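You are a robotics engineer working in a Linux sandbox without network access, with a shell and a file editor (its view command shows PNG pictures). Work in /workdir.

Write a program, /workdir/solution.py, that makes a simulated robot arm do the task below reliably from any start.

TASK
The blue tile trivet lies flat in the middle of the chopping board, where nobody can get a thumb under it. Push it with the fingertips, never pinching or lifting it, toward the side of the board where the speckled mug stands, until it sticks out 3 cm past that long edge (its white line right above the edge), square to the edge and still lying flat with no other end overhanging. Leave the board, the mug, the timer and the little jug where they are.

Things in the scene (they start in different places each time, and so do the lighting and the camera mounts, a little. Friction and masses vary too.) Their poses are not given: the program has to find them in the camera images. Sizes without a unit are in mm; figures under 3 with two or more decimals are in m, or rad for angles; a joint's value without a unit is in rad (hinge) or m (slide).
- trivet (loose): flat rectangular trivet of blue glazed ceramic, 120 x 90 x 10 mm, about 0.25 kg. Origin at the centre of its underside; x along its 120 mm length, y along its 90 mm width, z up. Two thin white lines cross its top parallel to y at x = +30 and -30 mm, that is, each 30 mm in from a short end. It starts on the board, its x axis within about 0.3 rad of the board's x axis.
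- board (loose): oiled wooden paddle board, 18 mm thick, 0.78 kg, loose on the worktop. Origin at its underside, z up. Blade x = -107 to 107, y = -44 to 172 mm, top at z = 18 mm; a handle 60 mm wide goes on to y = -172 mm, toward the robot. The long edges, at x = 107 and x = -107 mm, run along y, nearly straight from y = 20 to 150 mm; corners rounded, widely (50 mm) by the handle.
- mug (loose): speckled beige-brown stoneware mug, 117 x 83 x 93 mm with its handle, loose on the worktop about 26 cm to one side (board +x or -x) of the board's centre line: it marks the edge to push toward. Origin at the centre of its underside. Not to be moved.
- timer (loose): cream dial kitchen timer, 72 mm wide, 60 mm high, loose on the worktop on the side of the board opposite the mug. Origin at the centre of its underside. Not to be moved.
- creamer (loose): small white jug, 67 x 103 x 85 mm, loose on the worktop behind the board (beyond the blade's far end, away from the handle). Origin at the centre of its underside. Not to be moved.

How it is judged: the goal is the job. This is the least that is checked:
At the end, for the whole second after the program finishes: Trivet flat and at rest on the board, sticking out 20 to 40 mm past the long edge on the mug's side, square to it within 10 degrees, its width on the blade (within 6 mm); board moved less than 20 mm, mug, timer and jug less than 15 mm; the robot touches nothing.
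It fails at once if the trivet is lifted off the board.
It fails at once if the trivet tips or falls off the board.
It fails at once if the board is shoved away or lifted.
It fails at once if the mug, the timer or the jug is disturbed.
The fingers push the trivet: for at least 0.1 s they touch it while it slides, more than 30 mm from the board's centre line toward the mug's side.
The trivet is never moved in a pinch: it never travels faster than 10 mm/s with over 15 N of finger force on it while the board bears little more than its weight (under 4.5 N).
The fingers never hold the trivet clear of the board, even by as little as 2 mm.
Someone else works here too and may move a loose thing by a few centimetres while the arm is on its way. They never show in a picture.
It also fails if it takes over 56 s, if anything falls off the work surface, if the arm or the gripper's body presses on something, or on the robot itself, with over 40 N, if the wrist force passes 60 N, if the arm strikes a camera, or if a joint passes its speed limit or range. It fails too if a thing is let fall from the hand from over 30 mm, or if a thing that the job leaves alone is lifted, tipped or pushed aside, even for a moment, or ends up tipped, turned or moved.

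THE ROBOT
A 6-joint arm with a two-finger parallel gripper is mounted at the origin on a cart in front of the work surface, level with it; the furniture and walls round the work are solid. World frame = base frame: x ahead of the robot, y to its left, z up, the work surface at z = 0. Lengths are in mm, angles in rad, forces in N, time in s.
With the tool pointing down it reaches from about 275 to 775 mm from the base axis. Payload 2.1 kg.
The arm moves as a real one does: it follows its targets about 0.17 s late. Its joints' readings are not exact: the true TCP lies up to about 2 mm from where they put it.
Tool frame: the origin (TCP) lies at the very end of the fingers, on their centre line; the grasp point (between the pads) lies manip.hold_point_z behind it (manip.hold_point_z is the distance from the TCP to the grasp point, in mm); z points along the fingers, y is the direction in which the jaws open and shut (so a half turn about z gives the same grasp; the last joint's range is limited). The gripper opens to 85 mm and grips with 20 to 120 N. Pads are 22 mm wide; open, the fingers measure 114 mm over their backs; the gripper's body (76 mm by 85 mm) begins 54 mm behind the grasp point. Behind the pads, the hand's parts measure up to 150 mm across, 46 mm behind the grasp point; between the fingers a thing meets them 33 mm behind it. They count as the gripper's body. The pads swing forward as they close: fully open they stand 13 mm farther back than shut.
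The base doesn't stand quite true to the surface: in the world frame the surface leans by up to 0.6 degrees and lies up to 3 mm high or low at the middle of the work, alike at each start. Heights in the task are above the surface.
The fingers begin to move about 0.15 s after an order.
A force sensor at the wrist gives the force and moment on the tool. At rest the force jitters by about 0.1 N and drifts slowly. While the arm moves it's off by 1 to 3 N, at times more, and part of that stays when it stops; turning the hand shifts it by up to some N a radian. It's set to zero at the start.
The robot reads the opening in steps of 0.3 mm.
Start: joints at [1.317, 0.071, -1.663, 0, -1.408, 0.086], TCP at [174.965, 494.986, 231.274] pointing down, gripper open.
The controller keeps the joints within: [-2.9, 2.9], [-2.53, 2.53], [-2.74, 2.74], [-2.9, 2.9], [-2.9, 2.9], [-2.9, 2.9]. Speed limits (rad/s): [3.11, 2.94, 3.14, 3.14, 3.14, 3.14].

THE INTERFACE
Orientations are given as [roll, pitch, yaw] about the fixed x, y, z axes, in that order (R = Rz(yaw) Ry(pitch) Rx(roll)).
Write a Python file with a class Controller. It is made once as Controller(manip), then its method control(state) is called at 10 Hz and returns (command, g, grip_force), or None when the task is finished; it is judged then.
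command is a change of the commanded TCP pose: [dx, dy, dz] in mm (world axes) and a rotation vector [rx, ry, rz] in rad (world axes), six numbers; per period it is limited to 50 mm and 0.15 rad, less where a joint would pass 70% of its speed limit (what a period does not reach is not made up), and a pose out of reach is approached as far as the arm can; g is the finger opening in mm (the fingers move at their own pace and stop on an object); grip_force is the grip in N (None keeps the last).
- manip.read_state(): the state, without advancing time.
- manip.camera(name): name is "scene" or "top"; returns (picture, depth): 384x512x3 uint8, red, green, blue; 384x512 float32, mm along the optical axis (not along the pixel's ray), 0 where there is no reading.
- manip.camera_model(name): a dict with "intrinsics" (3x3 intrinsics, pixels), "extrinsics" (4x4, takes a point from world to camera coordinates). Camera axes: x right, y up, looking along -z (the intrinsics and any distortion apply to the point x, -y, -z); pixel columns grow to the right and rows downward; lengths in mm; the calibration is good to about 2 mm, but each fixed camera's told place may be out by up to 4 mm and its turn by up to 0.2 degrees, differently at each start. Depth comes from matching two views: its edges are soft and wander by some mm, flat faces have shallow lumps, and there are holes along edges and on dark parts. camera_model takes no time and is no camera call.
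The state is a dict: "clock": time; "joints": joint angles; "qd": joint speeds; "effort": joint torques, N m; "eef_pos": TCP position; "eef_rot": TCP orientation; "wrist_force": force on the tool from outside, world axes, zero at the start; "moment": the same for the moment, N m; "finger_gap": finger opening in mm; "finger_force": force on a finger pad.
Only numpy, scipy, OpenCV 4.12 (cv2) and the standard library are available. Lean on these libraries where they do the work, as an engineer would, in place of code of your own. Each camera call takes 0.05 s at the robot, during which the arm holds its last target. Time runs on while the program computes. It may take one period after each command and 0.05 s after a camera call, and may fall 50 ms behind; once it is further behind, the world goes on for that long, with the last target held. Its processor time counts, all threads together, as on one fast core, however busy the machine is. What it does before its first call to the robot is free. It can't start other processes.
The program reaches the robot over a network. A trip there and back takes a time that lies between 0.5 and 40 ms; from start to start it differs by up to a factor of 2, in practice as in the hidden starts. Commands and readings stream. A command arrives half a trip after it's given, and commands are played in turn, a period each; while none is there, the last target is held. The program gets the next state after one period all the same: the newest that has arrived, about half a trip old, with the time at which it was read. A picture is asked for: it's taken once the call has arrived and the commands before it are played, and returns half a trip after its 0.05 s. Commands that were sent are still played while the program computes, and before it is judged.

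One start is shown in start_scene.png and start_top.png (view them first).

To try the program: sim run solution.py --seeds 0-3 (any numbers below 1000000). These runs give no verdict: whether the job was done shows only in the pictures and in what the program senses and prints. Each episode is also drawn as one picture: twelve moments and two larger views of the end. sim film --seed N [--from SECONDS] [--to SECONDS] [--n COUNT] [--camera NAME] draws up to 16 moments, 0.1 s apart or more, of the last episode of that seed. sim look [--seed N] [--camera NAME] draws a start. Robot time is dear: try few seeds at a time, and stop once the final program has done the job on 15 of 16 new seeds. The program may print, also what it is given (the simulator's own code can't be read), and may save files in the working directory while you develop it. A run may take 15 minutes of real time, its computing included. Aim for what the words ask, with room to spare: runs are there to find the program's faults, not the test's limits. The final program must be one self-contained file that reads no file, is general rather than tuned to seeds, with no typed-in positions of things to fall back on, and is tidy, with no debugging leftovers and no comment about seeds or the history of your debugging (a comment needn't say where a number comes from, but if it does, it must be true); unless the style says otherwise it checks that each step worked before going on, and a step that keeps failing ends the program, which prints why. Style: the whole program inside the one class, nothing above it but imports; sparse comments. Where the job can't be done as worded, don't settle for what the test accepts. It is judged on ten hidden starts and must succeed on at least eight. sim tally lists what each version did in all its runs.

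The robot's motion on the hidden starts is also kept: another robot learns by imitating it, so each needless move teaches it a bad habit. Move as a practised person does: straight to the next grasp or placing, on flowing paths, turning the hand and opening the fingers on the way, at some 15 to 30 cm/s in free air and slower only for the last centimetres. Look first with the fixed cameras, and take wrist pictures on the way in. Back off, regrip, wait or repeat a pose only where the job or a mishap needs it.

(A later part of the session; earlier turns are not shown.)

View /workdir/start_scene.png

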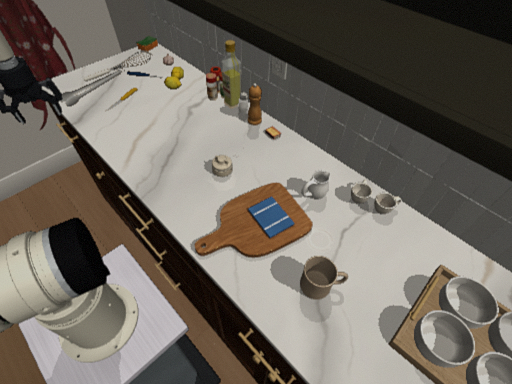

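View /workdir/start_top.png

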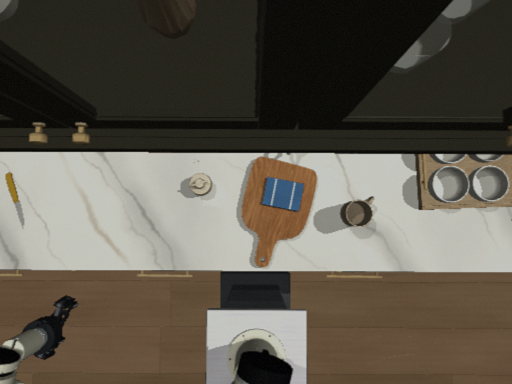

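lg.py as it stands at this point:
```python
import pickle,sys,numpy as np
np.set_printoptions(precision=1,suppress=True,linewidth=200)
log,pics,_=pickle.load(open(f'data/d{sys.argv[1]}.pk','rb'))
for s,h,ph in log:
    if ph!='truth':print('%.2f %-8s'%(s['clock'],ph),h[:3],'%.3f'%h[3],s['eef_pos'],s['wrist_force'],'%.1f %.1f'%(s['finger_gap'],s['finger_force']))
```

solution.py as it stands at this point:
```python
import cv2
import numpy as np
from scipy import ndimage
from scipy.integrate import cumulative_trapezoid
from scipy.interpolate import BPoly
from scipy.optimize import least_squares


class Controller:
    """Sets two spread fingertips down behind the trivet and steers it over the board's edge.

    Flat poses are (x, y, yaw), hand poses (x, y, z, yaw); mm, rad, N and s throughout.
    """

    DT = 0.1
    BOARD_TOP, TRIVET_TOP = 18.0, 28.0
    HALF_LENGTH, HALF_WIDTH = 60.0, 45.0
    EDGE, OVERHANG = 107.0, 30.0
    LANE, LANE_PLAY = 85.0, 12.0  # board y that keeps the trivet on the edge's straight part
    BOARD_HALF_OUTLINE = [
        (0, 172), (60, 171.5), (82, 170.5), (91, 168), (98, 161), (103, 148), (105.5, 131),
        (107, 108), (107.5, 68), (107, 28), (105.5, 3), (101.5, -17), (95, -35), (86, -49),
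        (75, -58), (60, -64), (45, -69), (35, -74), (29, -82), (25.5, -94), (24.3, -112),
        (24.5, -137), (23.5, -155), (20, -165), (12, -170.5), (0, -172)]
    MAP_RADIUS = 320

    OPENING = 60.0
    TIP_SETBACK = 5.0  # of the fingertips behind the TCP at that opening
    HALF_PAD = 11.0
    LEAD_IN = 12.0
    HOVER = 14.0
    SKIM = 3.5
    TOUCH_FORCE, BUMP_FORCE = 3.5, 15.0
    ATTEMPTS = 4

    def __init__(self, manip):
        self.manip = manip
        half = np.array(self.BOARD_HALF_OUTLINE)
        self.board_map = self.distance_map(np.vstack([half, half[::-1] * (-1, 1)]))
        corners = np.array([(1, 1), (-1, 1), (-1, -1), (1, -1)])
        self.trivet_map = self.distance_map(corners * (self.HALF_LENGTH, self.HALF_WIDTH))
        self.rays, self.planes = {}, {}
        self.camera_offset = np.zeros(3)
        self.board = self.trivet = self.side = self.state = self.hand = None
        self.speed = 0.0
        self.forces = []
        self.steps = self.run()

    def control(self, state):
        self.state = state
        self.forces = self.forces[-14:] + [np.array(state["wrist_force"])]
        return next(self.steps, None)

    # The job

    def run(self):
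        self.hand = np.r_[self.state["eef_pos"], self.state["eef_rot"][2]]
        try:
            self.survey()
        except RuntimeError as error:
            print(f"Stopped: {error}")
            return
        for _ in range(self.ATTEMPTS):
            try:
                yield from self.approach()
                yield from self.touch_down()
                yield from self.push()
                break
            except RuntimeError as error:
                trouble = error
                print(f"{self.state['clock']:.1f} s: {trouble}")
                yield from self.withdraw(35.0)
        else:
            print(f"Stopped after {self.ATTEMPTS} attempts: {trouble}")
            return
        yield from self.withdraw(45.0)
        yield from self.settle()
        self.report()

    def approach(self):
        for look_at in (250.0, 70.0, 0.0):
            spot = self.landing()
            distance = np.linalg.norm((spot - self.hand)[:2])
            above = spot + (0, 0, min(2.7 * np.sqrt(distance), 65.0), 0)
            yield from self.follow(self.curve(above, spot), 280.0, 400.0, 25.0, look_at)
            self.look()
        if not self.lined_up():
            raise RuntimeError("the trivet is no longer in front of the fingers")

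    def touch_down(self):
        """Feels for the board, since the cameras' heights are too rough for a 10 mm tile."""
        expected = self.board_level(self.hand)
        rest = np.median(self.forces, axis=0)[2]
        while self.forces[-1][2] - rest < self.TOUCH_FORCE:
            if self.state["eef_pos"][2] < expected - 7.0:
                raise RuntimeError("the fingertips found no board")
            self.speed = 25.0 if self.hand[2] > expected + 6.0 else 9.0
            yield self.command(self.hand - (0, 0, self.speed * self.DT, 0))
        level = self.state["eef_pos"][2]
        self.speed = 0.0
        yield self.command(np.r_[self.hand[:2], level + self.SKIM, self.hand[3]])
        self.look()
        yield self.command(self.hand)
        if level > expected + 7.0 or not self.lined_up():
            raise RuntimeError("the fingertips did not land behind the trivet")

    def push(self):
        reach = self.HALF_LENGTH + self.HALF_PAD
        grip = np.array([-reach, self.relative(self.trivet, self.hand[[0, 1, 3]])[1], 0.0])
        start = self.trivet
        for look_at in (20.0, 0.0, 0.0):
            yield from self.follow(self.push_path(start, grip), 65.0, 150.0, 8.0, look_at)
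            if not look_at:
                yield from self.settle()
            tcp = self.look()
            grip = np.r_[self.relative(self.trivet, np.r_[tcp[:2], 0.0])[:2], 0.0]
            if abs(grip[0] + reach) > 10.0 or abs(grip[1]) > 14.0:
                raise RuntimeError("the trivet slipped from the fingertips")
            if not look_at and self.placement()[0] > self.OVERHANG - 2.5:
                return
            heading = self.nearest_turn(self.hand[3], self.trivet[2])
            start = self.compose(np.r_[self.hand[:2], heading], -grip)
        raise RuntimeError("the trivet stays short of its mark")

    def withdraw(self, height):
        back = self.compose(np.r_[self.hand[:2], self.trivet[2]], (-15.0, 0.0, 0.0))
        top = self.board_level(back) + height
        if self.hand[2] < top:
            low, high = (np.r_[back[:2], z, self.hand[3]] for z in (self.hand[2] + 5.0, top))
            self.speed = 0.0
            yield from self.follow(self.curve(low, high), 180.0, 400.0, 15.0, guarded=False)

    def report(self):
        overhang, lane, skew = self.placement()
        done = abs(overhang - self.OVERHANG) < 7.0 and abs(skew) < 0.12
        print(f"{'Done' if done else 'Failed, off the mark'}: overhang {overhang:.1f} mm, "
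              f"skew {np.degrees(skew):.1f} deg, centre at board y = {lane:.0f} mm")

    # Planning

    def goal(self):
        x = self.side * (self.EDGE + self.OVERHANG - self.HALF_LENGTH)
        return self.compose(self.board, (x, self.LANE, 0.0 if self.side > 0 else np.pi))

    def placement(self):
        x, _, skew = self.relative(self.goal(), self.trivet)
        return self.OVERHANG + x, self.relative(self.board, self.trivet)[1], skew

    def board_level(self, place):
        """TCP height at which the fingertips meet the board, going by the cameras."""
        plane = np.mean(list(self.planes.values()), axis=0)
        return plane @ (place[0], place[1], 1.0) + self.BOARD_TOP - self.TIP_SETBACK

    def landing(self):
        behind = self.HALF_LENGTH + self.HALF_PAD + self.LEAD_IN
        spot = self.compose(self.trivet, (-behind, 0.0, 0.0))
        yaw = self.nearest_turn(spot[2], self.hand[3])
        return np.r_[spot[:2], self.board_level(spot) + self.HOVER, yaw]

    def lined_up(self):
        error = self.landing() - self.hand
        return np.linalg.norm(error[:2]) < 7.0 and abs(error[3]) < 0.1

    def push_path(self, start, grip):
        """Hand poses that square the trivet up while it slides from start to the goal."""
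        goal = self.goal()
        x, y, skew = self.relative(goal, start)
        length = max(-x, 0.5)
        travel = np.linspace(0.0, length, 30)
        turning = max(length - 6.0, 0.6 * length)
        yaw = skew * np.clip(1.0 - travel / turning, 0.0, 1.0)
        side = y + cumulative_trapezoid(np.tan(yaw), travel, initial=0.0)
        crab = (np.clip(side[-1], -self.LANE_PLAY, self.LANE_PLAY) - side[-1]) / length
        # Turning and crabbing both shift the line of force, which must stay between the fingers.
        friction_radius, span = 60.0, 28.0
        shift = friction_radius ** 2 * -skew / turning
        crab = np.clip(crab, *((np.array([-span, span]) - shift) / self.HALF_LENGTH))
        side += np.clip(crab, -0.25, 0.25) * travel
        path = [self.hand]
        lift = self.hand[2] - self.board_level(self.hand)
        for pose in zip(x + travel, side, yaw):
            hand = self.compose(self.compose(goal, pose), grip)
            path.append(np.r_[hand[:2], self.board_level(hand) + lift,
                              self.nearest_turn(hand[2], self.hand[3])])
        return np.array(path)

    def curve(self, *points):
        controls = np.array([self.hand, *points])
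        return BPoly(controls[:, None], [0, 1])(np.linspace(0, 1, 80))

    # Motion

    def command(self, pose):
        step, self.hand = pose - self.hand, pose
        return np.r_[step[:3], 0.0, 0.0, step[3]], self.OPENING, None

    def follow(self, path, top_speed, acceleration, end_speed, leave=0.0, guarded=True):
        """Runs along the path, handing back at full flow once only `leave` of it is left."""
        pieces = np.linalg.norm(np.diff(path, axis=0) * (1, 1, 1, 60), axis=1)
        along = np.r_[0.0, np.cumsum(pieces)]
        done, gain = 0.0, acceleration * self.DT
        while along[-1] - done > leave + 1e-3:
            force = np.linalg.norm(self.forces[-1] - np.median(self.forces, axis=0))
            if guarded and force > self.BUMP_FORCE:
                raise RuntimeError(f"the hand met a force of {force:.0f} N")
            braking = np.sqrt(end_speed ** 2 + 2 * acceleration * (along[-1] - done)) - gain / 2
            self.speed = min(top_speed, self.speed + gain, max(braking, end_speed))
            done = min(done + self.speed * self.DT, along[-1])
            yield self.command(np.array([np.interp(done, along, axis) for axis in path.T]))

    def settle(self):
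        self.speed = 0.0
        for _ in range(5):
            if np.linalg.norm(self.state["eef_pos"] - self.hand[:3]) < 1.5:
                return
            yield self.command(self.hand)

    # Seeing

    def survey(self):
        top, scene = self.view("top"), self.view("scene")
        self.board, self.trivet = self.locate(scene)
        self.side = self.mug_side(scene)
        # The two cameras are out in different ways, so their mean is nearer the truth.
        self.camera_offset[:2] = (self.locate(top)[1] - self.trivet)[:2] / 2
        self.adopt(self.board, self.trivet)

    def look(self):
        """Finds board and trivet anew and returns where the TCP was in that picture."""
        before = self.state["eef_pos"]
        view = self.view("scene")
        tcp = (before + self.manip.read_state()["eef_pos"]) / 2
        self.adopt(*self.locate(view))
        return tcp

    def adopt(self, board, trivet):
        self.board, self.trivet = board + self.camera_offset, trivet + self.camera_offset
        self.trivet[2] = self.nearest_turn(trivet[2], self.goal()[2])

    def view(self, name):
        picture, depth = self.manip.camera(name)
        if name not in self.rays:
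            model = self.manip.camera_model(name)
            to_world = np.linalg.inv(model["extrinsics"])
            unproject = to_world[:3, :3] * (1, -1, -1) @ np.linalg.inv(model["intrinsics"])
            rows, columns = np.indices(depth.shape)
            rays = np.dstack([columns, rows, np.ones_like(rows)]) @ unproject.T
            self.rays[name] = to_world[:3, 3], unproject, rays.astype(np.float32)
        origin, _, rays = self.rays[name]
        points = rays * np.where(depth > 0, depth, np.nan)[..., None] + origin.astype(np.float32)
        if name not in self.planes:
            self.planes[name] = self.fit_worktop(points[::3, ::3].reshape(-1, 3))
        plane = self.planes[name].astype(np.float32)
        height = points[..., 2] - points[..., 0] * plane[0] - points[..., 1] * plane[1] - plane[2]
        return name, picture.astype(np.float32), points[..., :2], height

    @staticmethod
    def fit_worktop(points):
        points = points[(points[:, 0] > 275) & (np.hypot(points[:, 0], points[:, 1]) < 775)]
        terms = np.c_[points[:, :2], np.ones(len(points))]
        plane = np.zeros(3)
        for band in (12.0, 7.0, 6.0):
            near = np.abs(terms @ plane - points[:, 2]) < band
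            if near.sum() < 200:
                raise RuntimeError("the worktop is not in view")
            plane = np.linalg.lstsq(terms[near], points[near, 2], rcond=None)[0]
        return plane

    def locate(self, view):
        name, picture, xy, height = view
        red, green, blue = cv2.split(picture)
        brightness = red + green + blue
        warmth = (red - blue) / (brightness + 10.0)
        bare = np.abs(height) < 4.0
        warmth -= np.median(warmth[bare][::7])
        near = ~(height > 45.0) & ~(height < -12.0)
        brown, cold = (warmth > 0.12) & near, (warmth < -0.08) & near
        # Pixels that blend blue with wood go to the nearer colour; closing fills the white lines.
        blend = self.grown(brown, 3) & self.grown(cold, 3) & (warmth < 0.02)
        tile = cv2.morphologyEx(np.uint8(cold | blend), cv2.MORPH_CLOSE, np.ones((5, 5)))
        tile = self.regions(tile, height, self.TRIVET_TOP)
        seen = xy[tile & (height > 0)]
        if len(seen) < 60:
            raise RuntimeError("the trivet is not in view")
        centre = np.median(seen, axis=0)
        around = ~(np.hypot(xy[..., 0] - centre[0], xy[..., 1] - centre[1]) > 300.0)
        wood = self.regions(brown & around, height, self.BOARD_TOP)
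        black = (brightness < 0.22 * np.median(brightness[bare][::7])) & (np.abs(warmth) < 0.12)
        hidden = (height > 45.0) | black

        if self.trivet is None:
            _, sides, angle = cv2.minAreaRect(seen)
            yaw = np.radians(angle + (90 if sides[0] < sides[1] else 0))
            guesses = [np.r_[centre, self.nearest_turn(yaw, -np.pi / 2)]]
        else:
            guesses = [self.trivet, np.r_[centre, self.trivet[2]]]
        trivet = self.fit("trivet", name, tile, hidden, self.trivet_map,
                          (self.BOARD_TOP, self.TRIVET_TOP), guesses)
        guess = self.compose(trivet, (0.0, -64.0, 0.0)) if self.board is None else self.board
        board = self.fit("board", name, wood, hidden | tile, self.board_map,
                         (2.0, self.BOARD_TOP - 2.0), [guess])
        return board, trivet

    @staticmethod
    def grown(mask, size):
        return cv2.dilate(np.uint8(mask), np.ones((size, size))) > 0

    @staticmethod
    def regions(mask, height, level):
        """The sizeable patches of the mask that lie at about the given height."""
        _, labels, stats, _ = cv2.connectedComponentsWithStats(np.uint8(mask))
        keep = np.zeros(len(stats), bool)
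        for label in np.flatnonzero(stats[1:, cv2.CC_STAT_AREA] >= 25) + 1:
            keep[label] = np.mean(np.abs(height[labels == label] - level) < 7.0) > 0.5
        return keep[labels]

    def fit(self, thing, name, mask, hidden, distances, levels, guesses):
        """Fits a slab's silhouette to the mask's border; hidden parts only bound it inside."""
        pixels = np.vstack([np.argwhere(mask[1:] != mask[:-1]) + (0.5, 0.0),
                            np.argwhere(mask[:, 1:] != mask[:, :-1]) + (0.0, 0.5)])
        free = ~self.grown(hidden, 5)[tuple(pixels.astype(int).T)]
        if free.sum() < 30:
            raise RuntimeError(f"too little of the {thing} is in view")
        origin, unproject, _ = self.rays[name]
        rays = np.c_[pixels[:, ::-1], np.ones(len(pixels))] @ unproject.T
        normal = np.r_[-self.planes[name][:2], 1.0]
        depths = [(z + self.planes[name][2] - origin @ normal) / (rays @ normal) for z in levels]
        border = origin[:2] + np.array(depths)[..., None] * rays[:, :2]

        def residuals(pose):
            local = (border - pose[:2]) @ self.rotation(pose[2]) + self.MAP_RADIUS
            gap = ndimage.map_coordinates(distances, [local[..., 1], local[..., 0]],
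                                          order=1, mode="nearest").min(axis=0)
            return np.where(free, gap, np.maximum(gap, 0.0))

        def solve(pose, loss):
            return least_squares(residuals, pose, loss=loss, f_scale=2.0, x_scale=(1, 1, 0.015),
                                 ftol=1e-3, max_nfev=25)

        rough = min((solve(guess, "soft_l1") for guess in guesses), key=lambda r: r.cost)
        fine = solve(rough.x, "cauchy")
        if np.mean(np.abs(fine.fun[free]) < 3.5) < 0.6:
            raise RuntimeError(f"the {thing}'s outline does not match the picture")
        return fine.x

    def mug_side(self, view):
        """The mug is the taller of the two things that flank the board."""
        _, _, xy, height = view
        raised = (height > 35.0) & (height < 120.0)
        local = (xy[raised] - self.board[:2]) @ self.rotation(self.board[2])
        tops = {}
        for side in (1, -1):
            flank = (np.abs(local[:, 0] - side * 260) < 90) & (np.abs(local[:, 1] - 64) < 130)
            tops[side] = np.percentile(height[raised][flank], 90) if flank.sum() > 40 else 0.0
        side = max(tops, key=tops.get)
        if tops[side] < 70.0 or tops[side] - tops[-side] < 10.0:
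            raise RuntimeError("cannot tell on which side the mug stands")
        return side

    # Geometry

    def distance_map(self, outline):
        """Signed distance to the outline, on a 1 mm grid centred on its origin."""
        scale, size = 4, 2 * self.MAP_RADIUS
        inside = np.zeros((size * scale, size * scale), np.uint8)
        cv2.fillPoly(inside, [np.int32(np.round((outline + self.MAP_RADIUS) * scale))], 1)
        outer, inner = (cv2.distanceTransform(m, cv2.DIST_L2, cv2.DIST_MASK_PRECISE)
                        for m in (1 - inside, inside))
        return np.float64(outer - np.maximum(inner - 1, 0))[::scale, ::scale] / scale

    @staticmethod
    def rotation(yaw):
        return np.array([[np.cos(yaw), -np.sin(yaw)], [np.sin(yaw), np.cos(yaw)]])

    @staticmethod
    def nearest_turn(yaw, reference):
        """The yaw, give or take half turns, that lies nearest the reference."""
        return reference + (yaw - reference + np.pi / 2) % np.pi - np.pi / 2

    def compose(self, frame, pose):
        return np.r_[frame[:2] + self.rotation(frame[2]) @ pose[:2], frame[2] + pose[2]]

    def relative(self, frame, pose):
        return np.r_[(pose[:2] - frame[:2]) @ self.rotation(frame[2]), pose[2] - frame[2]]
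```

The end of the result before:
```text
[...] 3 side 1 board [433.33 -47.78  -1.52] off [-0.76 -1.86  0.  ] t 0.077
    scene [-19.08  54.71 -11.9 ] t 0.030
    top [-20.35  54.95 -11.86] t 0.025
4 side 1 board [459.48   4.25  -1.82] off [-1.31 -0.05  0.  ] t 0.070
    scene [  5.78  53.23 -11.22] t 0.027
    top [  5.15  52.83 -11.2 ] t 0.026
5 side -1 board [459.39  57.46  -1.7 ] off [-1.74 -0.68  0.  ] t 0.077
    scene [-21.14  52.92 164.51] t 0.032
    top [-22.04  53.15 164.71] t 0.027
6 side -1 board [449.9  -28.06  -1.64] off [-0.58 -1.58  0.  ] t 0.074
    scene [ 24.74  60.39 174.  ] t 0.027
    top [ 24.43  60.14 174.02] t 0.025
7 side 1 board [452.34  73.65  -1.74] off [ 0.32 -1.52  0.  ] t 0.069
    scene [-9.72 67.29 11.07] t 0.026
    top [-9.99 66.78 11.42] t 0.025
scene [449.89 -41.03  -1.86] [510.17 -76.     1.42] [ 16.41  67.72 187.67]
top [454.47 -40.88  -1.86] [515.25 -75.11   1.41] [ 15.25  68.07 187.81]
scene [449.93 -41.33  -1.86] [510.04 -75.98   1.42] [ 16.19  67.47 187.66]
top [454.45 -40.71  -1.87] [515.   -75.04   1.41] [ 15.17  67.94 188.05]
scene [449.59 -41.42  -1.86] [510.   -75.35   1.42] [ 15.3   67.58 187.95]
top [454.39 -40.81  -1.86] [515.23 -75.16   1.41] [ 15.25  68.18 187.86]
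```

```bash
cd /workdir; cat solution.py devtail.py > dev.py; sim run dev.py --seeds 3-3;  sim run dev.py --seeds 1-1; python3 lg.py 1 | tail -n +28
```

```text
seed 3: ran (11.29 s, 0.12 s of it while the program computed)
  peaks (forces smoothed over 0.04 s; joint_speed as a share of its limit): {'wrist_N': 20.28, 'joint_speed': 0.31}
  printed:
    0.00 start    side 1 board [433.32 -47.76  -1.52] over -66.1 y 54.7 skew -11.9  tcp rel -465.5 -389.9 z-lvl 221.5
    1.77 approach side 1 board [433.51 -47.77  -1.52] over -66.5 y 54.7 skew -11.8  tcp rel -250.4 -168.4 z-lvl 134.2
    2.43 approach side 1 board [433.48 -47.78  -1.52] over -66.2 y 54.7 skew -11.6  tcp rel -139.8 -57.1 z-lvl 75.0
    3.08 approach side 1 board [433.57 -47.89  -1.52] over -67.7 y 54.8 skew -12.0  tcp rel -82.2 -2.1 z-lvl 17.5
    4.23 touch    side 1 board [433.61 -47.91  -1.52] over -68.4 y 55.0 skew -11.4  tcp rel -81.0 0.3 z-lvl 0.7
    5.98 push     side 1 board [433.61 -47.89  -1.52] over 4.5 y 65.9 skew -1.7  tcp rel -70.4 -0.3 z-lvl 4.5
    6.63 push     side 1 board [433.42 -48.04  -1.52] over 31.6 y 71.6 skew -0.1  tcp rel -70.9 -0.5 z-lvl 4.4
    Done: overhang 31.6 mm, skew -0.1 deg, centre at board y = 72 mm
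    7.49 truth    side 1 board [432.98 -47.73  -1.52] over 32.7 y 71.8 skew 0.6  tcp rel -85.6 1.1 z-lvl 44.6
    9.84 truth    side 1 board [433.57 -47.36  -1.52] over 33.5 y 71.1 skew 0.3  tcp rel -437.5 -233.0 z-lvl 189.5
    9.84 truth    side 1 board [431.75 -52.63  -1.52] over 31.9 y 71.5 skew 0.8  tcp rel -442.7 -228.4 z-lvl 189.5
    saved 1
seed 3 drawn, picture: /workdir/pics/film_11_3.png
1 run
seed 1: ran (9.93 s, 0.07 s of it while the program computed)
  peaks (forces smoothed over 0.04 s; joint_speed as a share of its limit): {'wrist_N': 20.36, 'joint_speed': 0.29}
  printed:
    0.00 start    side 1 board [448.3   84.78  -1.3 ] over -56.1 y 53.8 skew -2.7  tcp rel -449.1 -228.4 z-lvl 223.3
    1.38 approach side 1 board [448.24  84.68  -1.3 ] over -56.2 y 53.7 skew -2.6  tcp rel -284.7 -124.1 z-lvl 151.6
    2.12 approach side 1 board [448.23  84.69  -1.3 ] over -56.2 y 53.9 skew -2.5  tcp rel -134.7 -32.0 z-lvl 70.2
    2.68 approach side 1 board [448.26  84.71  -1.3 ] over -56.2 y 53.6 skew -2.5  tcp rel -84.1 -1.3 z-lvl 18.9
    3.43 touch    side 1 board [448.32  84.53  -1.3 ] over -56.7 y 53.7 skew -2.5  tcp rel -82.9 0.3 z-lvl 4.4
    4.98 push     side 1 board [448.22  84.35  -1.3 ] over -5.0 y 67.1 skew -0.5  tcp rel -65.7 -0.5 z-lvl 8.1
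    5.73 push     side 1 board [447.74  84.97  -1.3 ] over 32.1 y 73.2 skew 0.4  tcp rel -66.0 0.2 z-lvl 8.1
    Done: overhang 32.1 mm, skew 0.4 deg, centre at board y = 73 mm
    6.48 truth    side 1 board [447.87  84.92  -1.3 ] over 33.9 y 73.4 skew 0.4  tcp rel -81.7 0.6 z-lvl 43.8
    8.53 truth    side 1 board [448.15  85.11  -1.29] over 34.1 y 72.8 skew 0.2  tcp rel -341.5 -203.5 z-lvl 192.0
    8.53 truth    side 1 board [442.48  88.49  -1.3 ] over 33.7 y 73.8 skew 0.5  tcp rel -336.7 -199.9 z-lvl 192.0
    saved 2
seed 1 drawn, picture: /workdir/pics/film_12_1.png
1 run
2.98 approach [499.8  56.2  25.4] 1.418 [496.8  58.9  35. ] [ 0.2 -0.5 -1. ] 60.0 0.0
3.08 touch    [499.8  56.2  22.9] 1.418 [498.3  57.   28.9] [-1.2 -0.2 -1.3] 60.0 0.0
3.23 touch    [499.8  56.2  20.4] 1.418 [499.5  56.7  26.3] [-0.1 -0.8 -0.3] 60.0 0.0
3.33 touch    [499.8  56.2  17.9] 1.418 [500.2  56.8  25.1] [ 0.  -0.9 -0.2] 60.0 0.0
3.43 touch    [499.8  56.2  15.4] 1.418 [500.5  56.7  22.9] [-0.9 -0.3  0. ] 60.0 0.0
3.53 touch    [499.8  56.2  14.5] 1.418 [500.6  56.6  20.2] [-0.2  0.  -0.3] 60.0 0.0
3.63 touch    [499.8  56.2  13.6] 1.418 [500.2  56.4  17.4] [ 0.1 -0.4 -0.9] 60.0 0.0
3.73 touch    [499.8  56.2  12.7] 1.418 [499.9  56.3  15.6] [-0.2 -0.3 -0.2] 60.0 0.0
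3.83 touch    [499.8  56.2  11.8] 1.418 [499.9  56.3  14.5] [-0.1  0.2 -0.4] 60.0 0.0
3.93 touch    [499.8  56.2  10.9] 1.418 [499.9  56.2  13.6] [-0.   0.3 -0.1] 60.0 0.0
4.03 touch    [499.8  56.2  10. ] 1.418 [499.9  56.2  12.7] [ 0.1 -0.2 -0.3] 60.0 0.0
4.13 touch    [499.8  56.2  15.7] 1.418 [499.9  56.2  12.2] [-1.8  0.8 17.3] 60.0 8.8
4.23 touch    [499.8  56.2  15.7] 1.418 [500.   56.2  12.2] [-3.3  0.9 20.2] 60.0 10.2
4.38 push     [499.5  54.7  15.7] 1.418 [499.5  56.1  13.7] [-0.7 -0.5 -0.2] 60.0 0.0
4.48 push     [499.1  51.7  15.8] 1.419 [499.4  56.   14.8] [-0.5  0.1  0.1] 60.0 0.0
4.58 push     [498.4  47.3  15.8] 1.420 [499.6  55.2  15.5] [-0.4  0.   0.1] 60.0 0.0
4.68 push     [498.   41.3  15.8] 1.431 [499.6  53.1  15.9] [ 0.   0.2 -0.2] 60.0 0.0
4.78 push     [497.8  34.9  15.9] 1.445 [498.8  49.3  15.9] [-0.2 -0.4 -0.5] 60.0 0.0
4.88 push     [497.6  28.4  15.9] 1.459 [498.2  44.2  16. ] [-0.2  1.3 -0.8] 60.0 0.0
4.98 push     [497.6  22.   16. ] 1.474 [497.8  38.1  16.1] [-0.8  0.9 -1.5] 60.0 0.3
5.08 push     [497.6  15.6  16. ] 1.488 [497.6  31.8  16.1] [ 0.6 -0.4 -0.6] 60.0 0.3
5.18 push     [497.7   9.1  16.1] 1.502 [497.6  25.4  16.2] [-0.5  0.1 -1. ] 60.0 0.3
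5.28 push     [498.    2.7  16.1] 1.516 [497.6  19.   16.2] [-0.1  0.3 -1.9] 60.0 0.3
5.38 push     [498.3  -3.8  16.2] 1.530 [497.7  12.6  16.3] [ 0.8  0.4 -0.5] 60.0 0.3
5.48 push     [498.7 -10.2  16.2] 1.544 [497.8   6.2  16.3] [-0.4  0.6 -0.1] 60.0 0.3
5.58 push     [499.2 -16.6  16.3] 1.558 [497.9  -0.3  16.3] [0.1 0.8 0.1] 60.0 0.4
5.68 push     [499.8 -23.   16.3] 1.572 [498.3  -6.7  16.5] [-0.7  0.6 -0.2] 60.0 0.3
5.78 push     [500.5 -29.4  16.4] 1.586 [499.2 -13.1  16.7] [ 0.1 -0.2 -1. ] 60.0 0.3
5.88 push     [501.2 -35.8  16.4] 1.600 [499.7 -19.5  16.7] [-1.3  2.2 -0. ] 60.0 0.4
5.98 push     [502.4 -42.2  16.4] 1.610 [500.3 -25.9  16.7] [-0.7  1.2  0.7] 60.0 0.4
6.13 push     [503.4 -47.1  16.5] 1.617 [501.2 -34.3  16.6] [-0.2  0.3  0.3] 60.0 0.4
6.23 push     [504.4 -50.5  16.5] 1.617 [501.9 -39.   16.6] [-1.4  0.4 -0.3] 60.0 0.3
6.33 push     [505.  -52.5  16.5] 1.617 [502.9 -44.1  16.6] [-0.7  0.8 -0.9] 60.0 0.3
6.43 push     [505.  -52.8  16.5] 1.617 [503.9 -48.3  16.6] [-0.1  0.3 -0.1] 60.0 0.3
6.53 push     [505.  -52.8  16.5] 1.617 [504.6 -51.   16.6] [-0.9  0.7  0.7] 60.0 0.4
6.63 withdraw [504.9 -49.2  18.3] 1.617 [504.9 -52.2  16.7] [0.1 1.4 0.6] 60.0 0.3
6.79 withdraw [504.6 -43.9  24.2] 1.617 [504.9 -52.5  16.7] [ 0.   0.3 -0.1] 60.0 0.0
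6.89 withdraw [504.4 -39.8  35.4] 1.617 [504.6 -51.   17.4] [ 0.  -0.5 -1.4] 60.0 0.0
6.99 withdraw [504.4 -38.2  46.6] 1.617 [504.5 -46.8  21.6] [ 1.1 -0.4 -1.6] 60.0 0.0
7.09 withdraw [504.3 -37.8  53.9] 1.617 [503.9 -42.2  29.9] [ 1.   0.1 -0.5] 60.0 0.0
7.19 withdraw [504.3 -37.8  57.1] 1.617 [504.4 -39.3  40.8] [-0.2 -0.4 -0.7] 60.0 0.0
7.29 withdraw [504.3 -37.8  57.1] 1.617 [505.1 -38.2  50.1] [-0.7 -0.6 -0.5] 60.0 0.0
7.39 withdraw [504.3 -37.8  57.1] 1.617 [505.  -37.9  55.2] [-0.5 -0.3 -0.5] 60.0 0.0
```

View /workdir/pics/film_11_3.png

```bash
cd /workdir; python3 - <<'E'
import pickle
for i in (0,1,2):
    log,pics,_=pickle.load(open(f'data/d{i}.pk','rb'))
    print([(round(p[3]['clock'],3),round(p[4]['clock'],3)) for p in pics[:9]])
E
python3 show.py 1 4 5 6 7 >/dev/null
```

View /workdir/data/r.png

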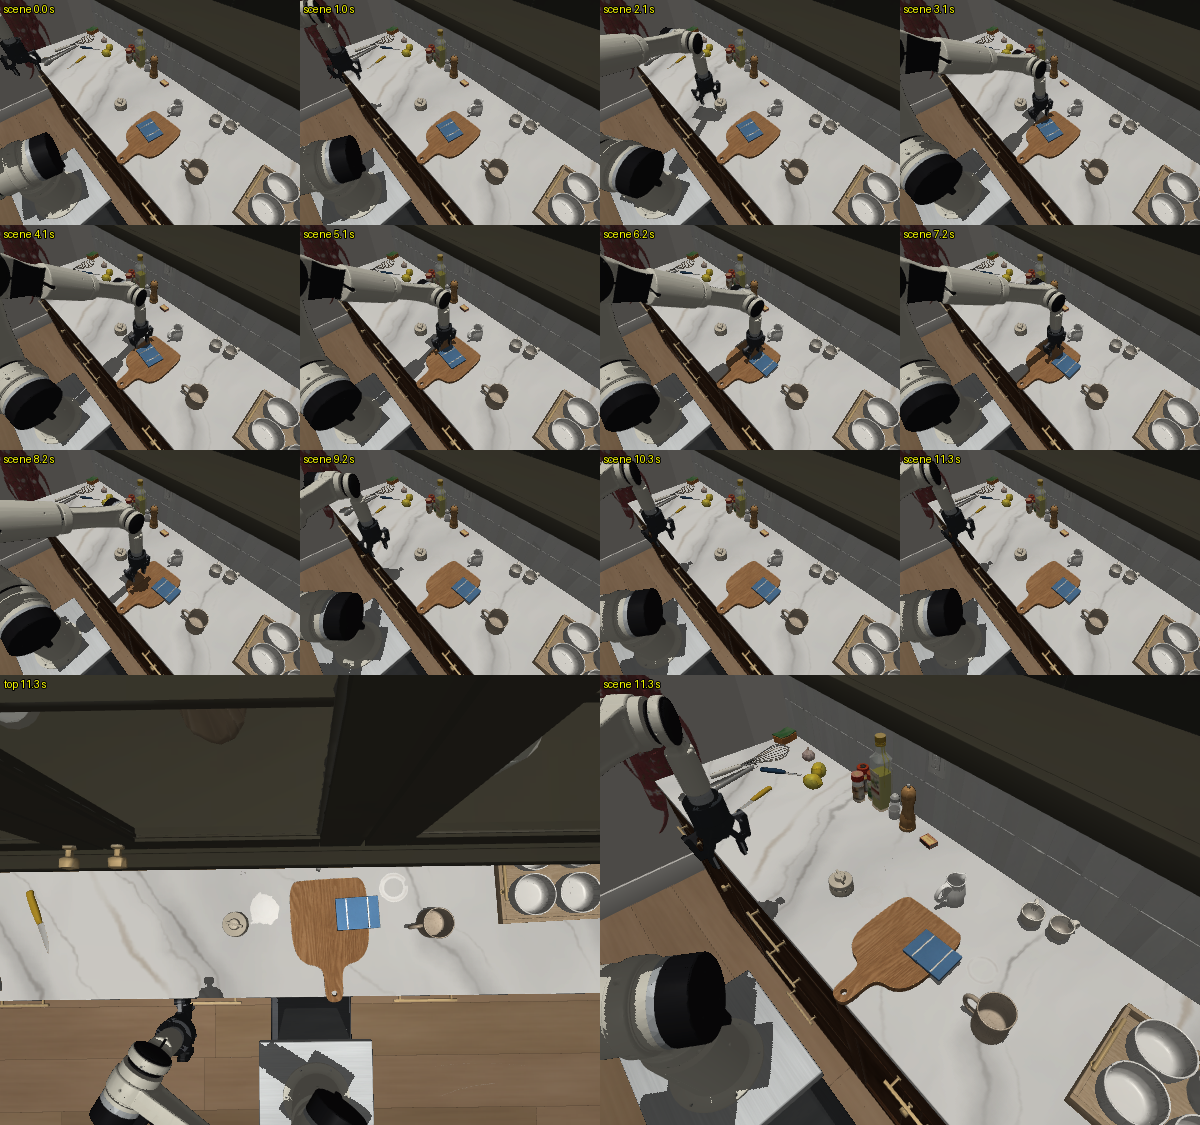

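```text
[(0.0, 0.05), (0.0, 0.1), (2.358, 2.408), (3.008, 3.058), (3.658, 3.717), (4.217, 4.267), (4.217, 4.317), (4.717, 4.767), (6.167, 6.217)]
[(0.0, 0.05), (0.0, 0.1), (1.775, 1.833), (2.433, 2.483), (3.083, 3.133), (4.233, 4.283), (5.983, 6.033), (6.633, 6.692), (7.492, 7.542)]
[(0.0, 0.05), (0.0, 0.1), (1.375, 1.425), (2.125, 2.183), (2.683, 2.733), (3.433, 3.483), (4.983, 5.033), (5.733, 5.783), (6.483, 6.533)]
```

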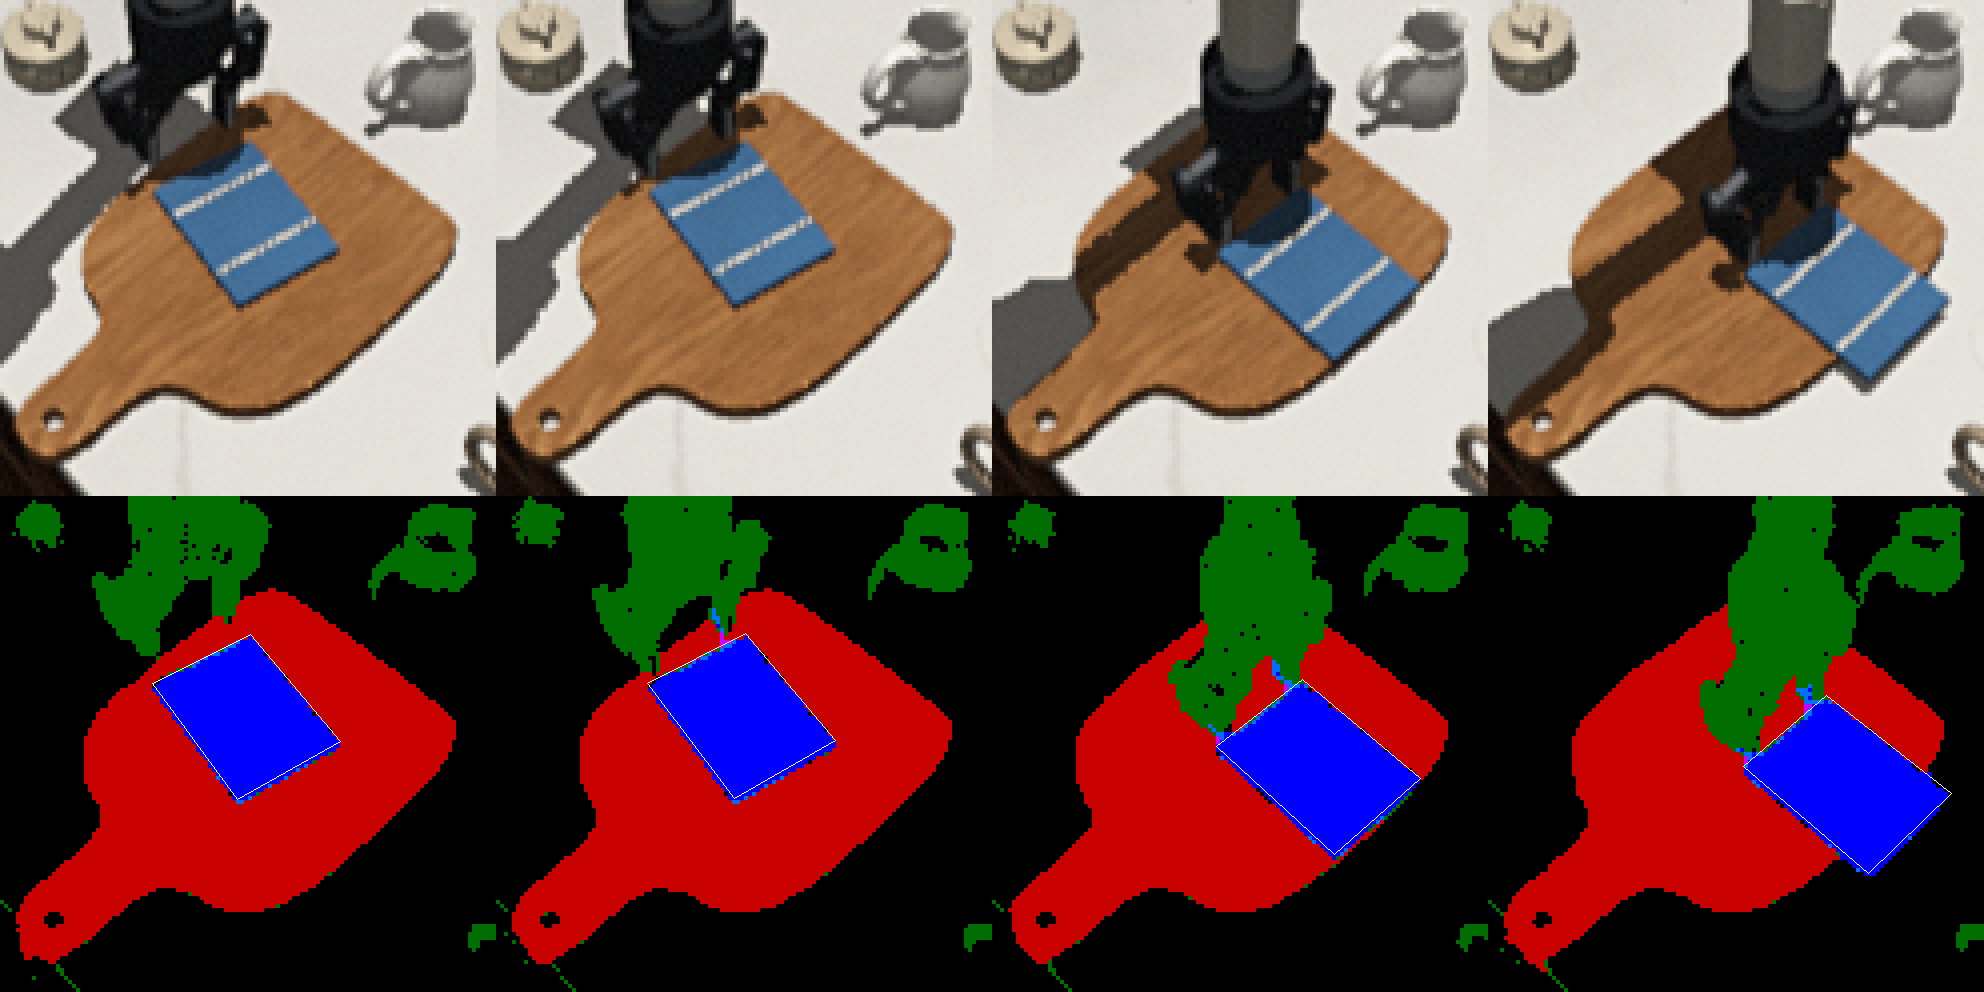

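```bash
cd /workdir; python3 - <<'E'
s=open('solution.py').read()
a=s.index("    def run(self):"); b=s.index("    def report(self):")
s=s[:a]+'''    def run(self):
        self.hand = np.r_[self.state["eef_pos"], self.state["eef_rot"][2]]
        for _ in range(self.ATTEMPTS):
            try:
                if self.side is None:
                    self.survey()
                else:
                    self.look()
                yield from self.approach()
                yield from self.touch_down()
                yield from self.push()
            except RuntimeError as error:
                print(f"At {self.state['clock']:.1f} s: {error}")
                if self.side is not None:
                    yield from self.withdraw(30.0, 35.0)
            else:
                yield from self.withdraw(15.0, 45.0)
                self.report()
                return
        print(f"Stopped: {self.ATTEMPTS} attempts failed, for the reasons above")

    def approach(self):
        """One low arc, which keeps the wrist under the wall cabinet, re-aimed on the way."""
        for look_at in (250.0, 70.0, 0.0):
            spot = self.landing()
            if np.linalg.norm((spot - self.hand)[:3]) < look_at:
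                continue
            distance = np.linalg.norm((spot - self.hand)[:2])
            above = spot + (0, 0, min(2.7 * np.sqrt(distance), 65.0), 0)
            yield from self.follow(self.curve(above, spot), 280.0, 400.0, 25.0, look_at)
            try:
                self.look()
            except RuntimeError:
                if not look_at:
                    raise
        if not self.lined_up():
            raise RuntimeError("the trivet is no longer in front of the fingers")

    def touch_down(self):
        """Feels for the board where it lies under a fingertip, then skims just above it."""
        expected = self.board_level(self.hand)
        level = expected + 1.0
        floor = expected - 7.0 if self.over_board() else level + self.SKIM
        rest = np.median(self.forces, axis=0)[2]
        while self.hand[2] > floor:
            if self.forces[-1][2] - rest > self.TOUCH_FORCE:
                level = self.state["eef_pos"][2]
                break
            speed = 25.0 if self.hand[2] > expected + 5.0 else 9.0
            yield self.command(self.at_height(max(self.hand[2] - speed * self.DT, floor)))
        self.speed = 0.0
        yield self.command(self.at_height(level + self.SKIM))
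        self.look()
        if level > expected + 6.0 or not self.lined_up():
            raise RuntimeError("the fingertips did not land behind the trivet")
        yield self.command(self.hand)

    def push(self):
        """Aims a little short, then finishes by where the trivet is seen on the fingertips."""
        reach = self.HALF_LENGTH + self.HALF_PAD
        start = self.trivet
        grip = np.array([-reach - 4.0, self.relative(start, self.hand[[0, 1, 3]])[1], 0.0])
        long_way = self.OVERHANG - self.placement()[0] > 45.0
        for look_at in (18.0 if long_way else 0.0, 0.0, 0.0):
            yield from self.follow(self.push_path(start, grip), 65.0, 150.0, 8.0, look_at)
            if not look_at:
                yield from self.settle()
            self.look()
            grip = np.r_[self.relative(self.trivet, self.state["eef_pos"])[:2], 0.0]
            if abs(grip[0] + reach) > 10.0 or abs(grip[1]) > 14.0:
                raise RuntimeError("the trivet slipped from the fingertips")
            if not look_at and self.placement()[0] > self.OVERHANG - 3.0:
                return
            heading = self.nearest_turn(self.hand[3], self.trivet[2])
            start = self.compose(np.r_[self.hand[:2], heading], -grip)
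        raise RuntimeError("the trivet stays short of its mark")

    def withdraw(self, distance, height):
        back = self.compose(np.r_[self.hand[:2], self.trivet[2]], (-distance, 0.0, 0.0))
        top = self.board_level(back) + height
        if self.hand[2] < top - 1.0:
            low, high = (np.r_[back[:2], z, self.hand[3]] for z in (self.hand[2] + 8.0, top))
            self.speed = 0.0
            yield from self.follow(self.curve(low, high), 180.0, 400.0, 15.0, guarded=False)

'''+s[b:]
s=s.replace('''        """TCP height at which the fingertips meet the board, going by the cameras."""
        plane = np.mean(list(self.planes.values()), axis=0)
''','''        """TCP height at which the fingertips should meet the board."""
        # The cameras' worktop and the nominal z = 0 are about equally uncertain.
        plane = np.mean(list(self.planes.values()), axis=0) / 2
''')
s=s.replace('''    def push_path(self''','''    def over_board(self):
        heading = np.r_[self.hand[:2], self.trivet[2]]
        tips = [self.compose(heading, (self.HALF_PAD, y * self.OPENING, 0.0)) for y in (-0.5, 0.5)]
        local = np.array([self.relative(self.board, tip)[:2] for tip in tips])
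        return self.distance(self.board_map, local).min() < -8.0

    def push_path(self''')
s=s.replace('''    def curve(self''','''    def at_height(self, z):
        return np.r_[self.hand[:2], z, self.hand[3]]

    def curve(self''')
a=s.index("    def look(self):"); b=s.index("    def adopt(")
s=s[:a]+'''    def look(self):
        self.adopt(*self.locate(self.view("scene")))

'''+s[b:]
s=s.replace('''            local = (border - pose[:2]) @ self.rotation(pose[2]) + self.MAP_RADIUS
            gap = ndimage.map_coordinates(distances, [local[..., 1], local[..., 0]],
                                          order=1, mode="nearest").min(axis=0)
''','''            local = (border - pose[:2]) @ self.rotation(pose[2])
            gap = self.distance(distances, local).min(axis=0)
''')
s=s.replace('''    @staticmethod
    def rotation(''','''    def distance(self, distances, points):
        x, y = np.moveaxis(points + self.MAP_RADIUS, -1, 0)
        return ndimage.map_coordinates(distances, [y, x], order=1, mode="nearest")

    @staticmethod
    def rotation(''')
s=s.replace("(warmth < -0.08) & near","(warmth < -0.1) & near")
s=s.replace("tile = self.regions(tile, height","tile = self.regions(self.solid(tile), height")
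s=s.replace("hidden = (height > 45.0) | black","hidden = (height > 45.0) | self.solid(black)")
s=s.replace('''    @staticmethod
    def regions(''','''    @staticmethod
    def solid(mask):
        return cv2.morphologyEx(np.uint8(mask), cv2.MORPH_OPEN, np.ones((3, 3))) > 0

    @staticmethod
    def regions(''')
s=s.replace("LEAD_IN = 12.0","LEAD_IN = 11.0")
open('solution.py','w').write(s)
E
for i in 0 1 2; do python3 show.py $i 4 5 6 7; done
```

```text
0 1 scene start -63.3 67.8 7.7 [452.4  -40.62  -1.86]
0 2 scene approach -63.0 67.6 7.6 [452.47 -40.92  -1.86]
0 3 scene approach -61.9 67.4 7.9 [452.18 -41.23  -1.86]
0 4 scene approach -63.1 69.1 7.9 [452.26 -41.4   -1.86]
0 5 scene approach -63.0 69.0 8.6 [452.25 -41.34  -1.86]
0 6 scene approach -63.0 68.9 8.7 [452.21 -41.43  -1.86]
0 7 scene approach -63.1 69.1 8.5 [452.25 -41.31  -1.86]
0 8 scene touch -63.1 69.1 8.3 [452.31 -41.34  -1.86]
0 9 scene approach -63.1 68.7 8.7 [452.32 -41.34  -1.86]
0 10 scene approach -63.0 68.8 8.5 [452.25 -41.38  -1.86]
0 11 scene approach -63.2 69.1 8.5 [452.26 -41.26  -1.86]
0 12 scene touch -63.2 68.9 8.2 [452.33 -41.34  -1.86]
0 13 scene approach -62.8 68.9 8.7 [452.2  -41.41  -1.86]
0 14 scene approach -63.0 68.7 8.4 [452.4  -41.45  -1.86]
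0 15 scene approach -62.9 69.2 8.5 [452.1  -41.42  -1.86]
0 16 scene touch -63.2 68.9 8.3 [452.23 -41.35  -1.86]
0 17 scene truth -62.9 68.7 8.7 [452.21 -41.47  -1.86]
0 18 scene truth -63.1 67.8 7.7 [452.35 -40.78  -1.86]
0 19 top truth -62.2 68.1 8.0 [456.99 -40.44  -1.86]
1 1 scene start -67.3 55.1 -11.6 [433.16 -48.38  -1.52]
1 2 scene approach -67.2 54.9 -11.7 [433.37 -48.4   -1.52]
1 3 scene approach -67.3 55.0 -11.7 [433.27 -48.44  -1.52]
1 4 scene approach -67.8 54.9 -11.7 [433.39 -48.53  -1.52]
1 5 scene touch -68.0 54.9 -11.5 [433.43 -48.56  -1.52]
1 6 scene push 4.9 65.9 -1.7 [433.47 -48.51  -1.52]
1 7 scene push 31.7 72.1 0.3 [433.21 -48.68  -1.52]
1 8 scene truth 33.0 72.1 0.3 [432.82 -48.43  -1.52]
1 9 scene truth 33.5 71.4 0.3 [433.38 -48.01  -1.52]
1 10 top truth 31.8 71.5 0.6 [431.52 -53.28  -1.52]
2 1 scene start -56.1 54.5 -2.9 [447.92  84.68  -1.3 ]
2 2 scene approach -56.1 54.6 -3.0 [447.86  84.58  -1.3 ]
2 3 scene approach -56.2 54.6 -3.0 [447.85  84.59  -1.3 ]
2 4 scene approach -56.2 54.6 -3.0 [447.88  84.62  -1.3 ]
2 5 scene touch -56.8 54.6 -2.8 [447.95  84.4   -1.3 ]
2 6 scene push -4.8 67.9 -0.3 [447.84  84.25  -1.3 ]
2 7 scene push 32.1 74.1 0.5 [447.36  84.87  -1.3 ]
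2 8 scene truth 33.6 74.1 0.3 [447.49  84.82  -1.3 ]
2 9 scene truth 33.8 73.5 -0.1 [447.76  85.01  -1.29]
2 10 top truth 33.5 73.8 0.6 [442.1  88.4  -1.3]
```

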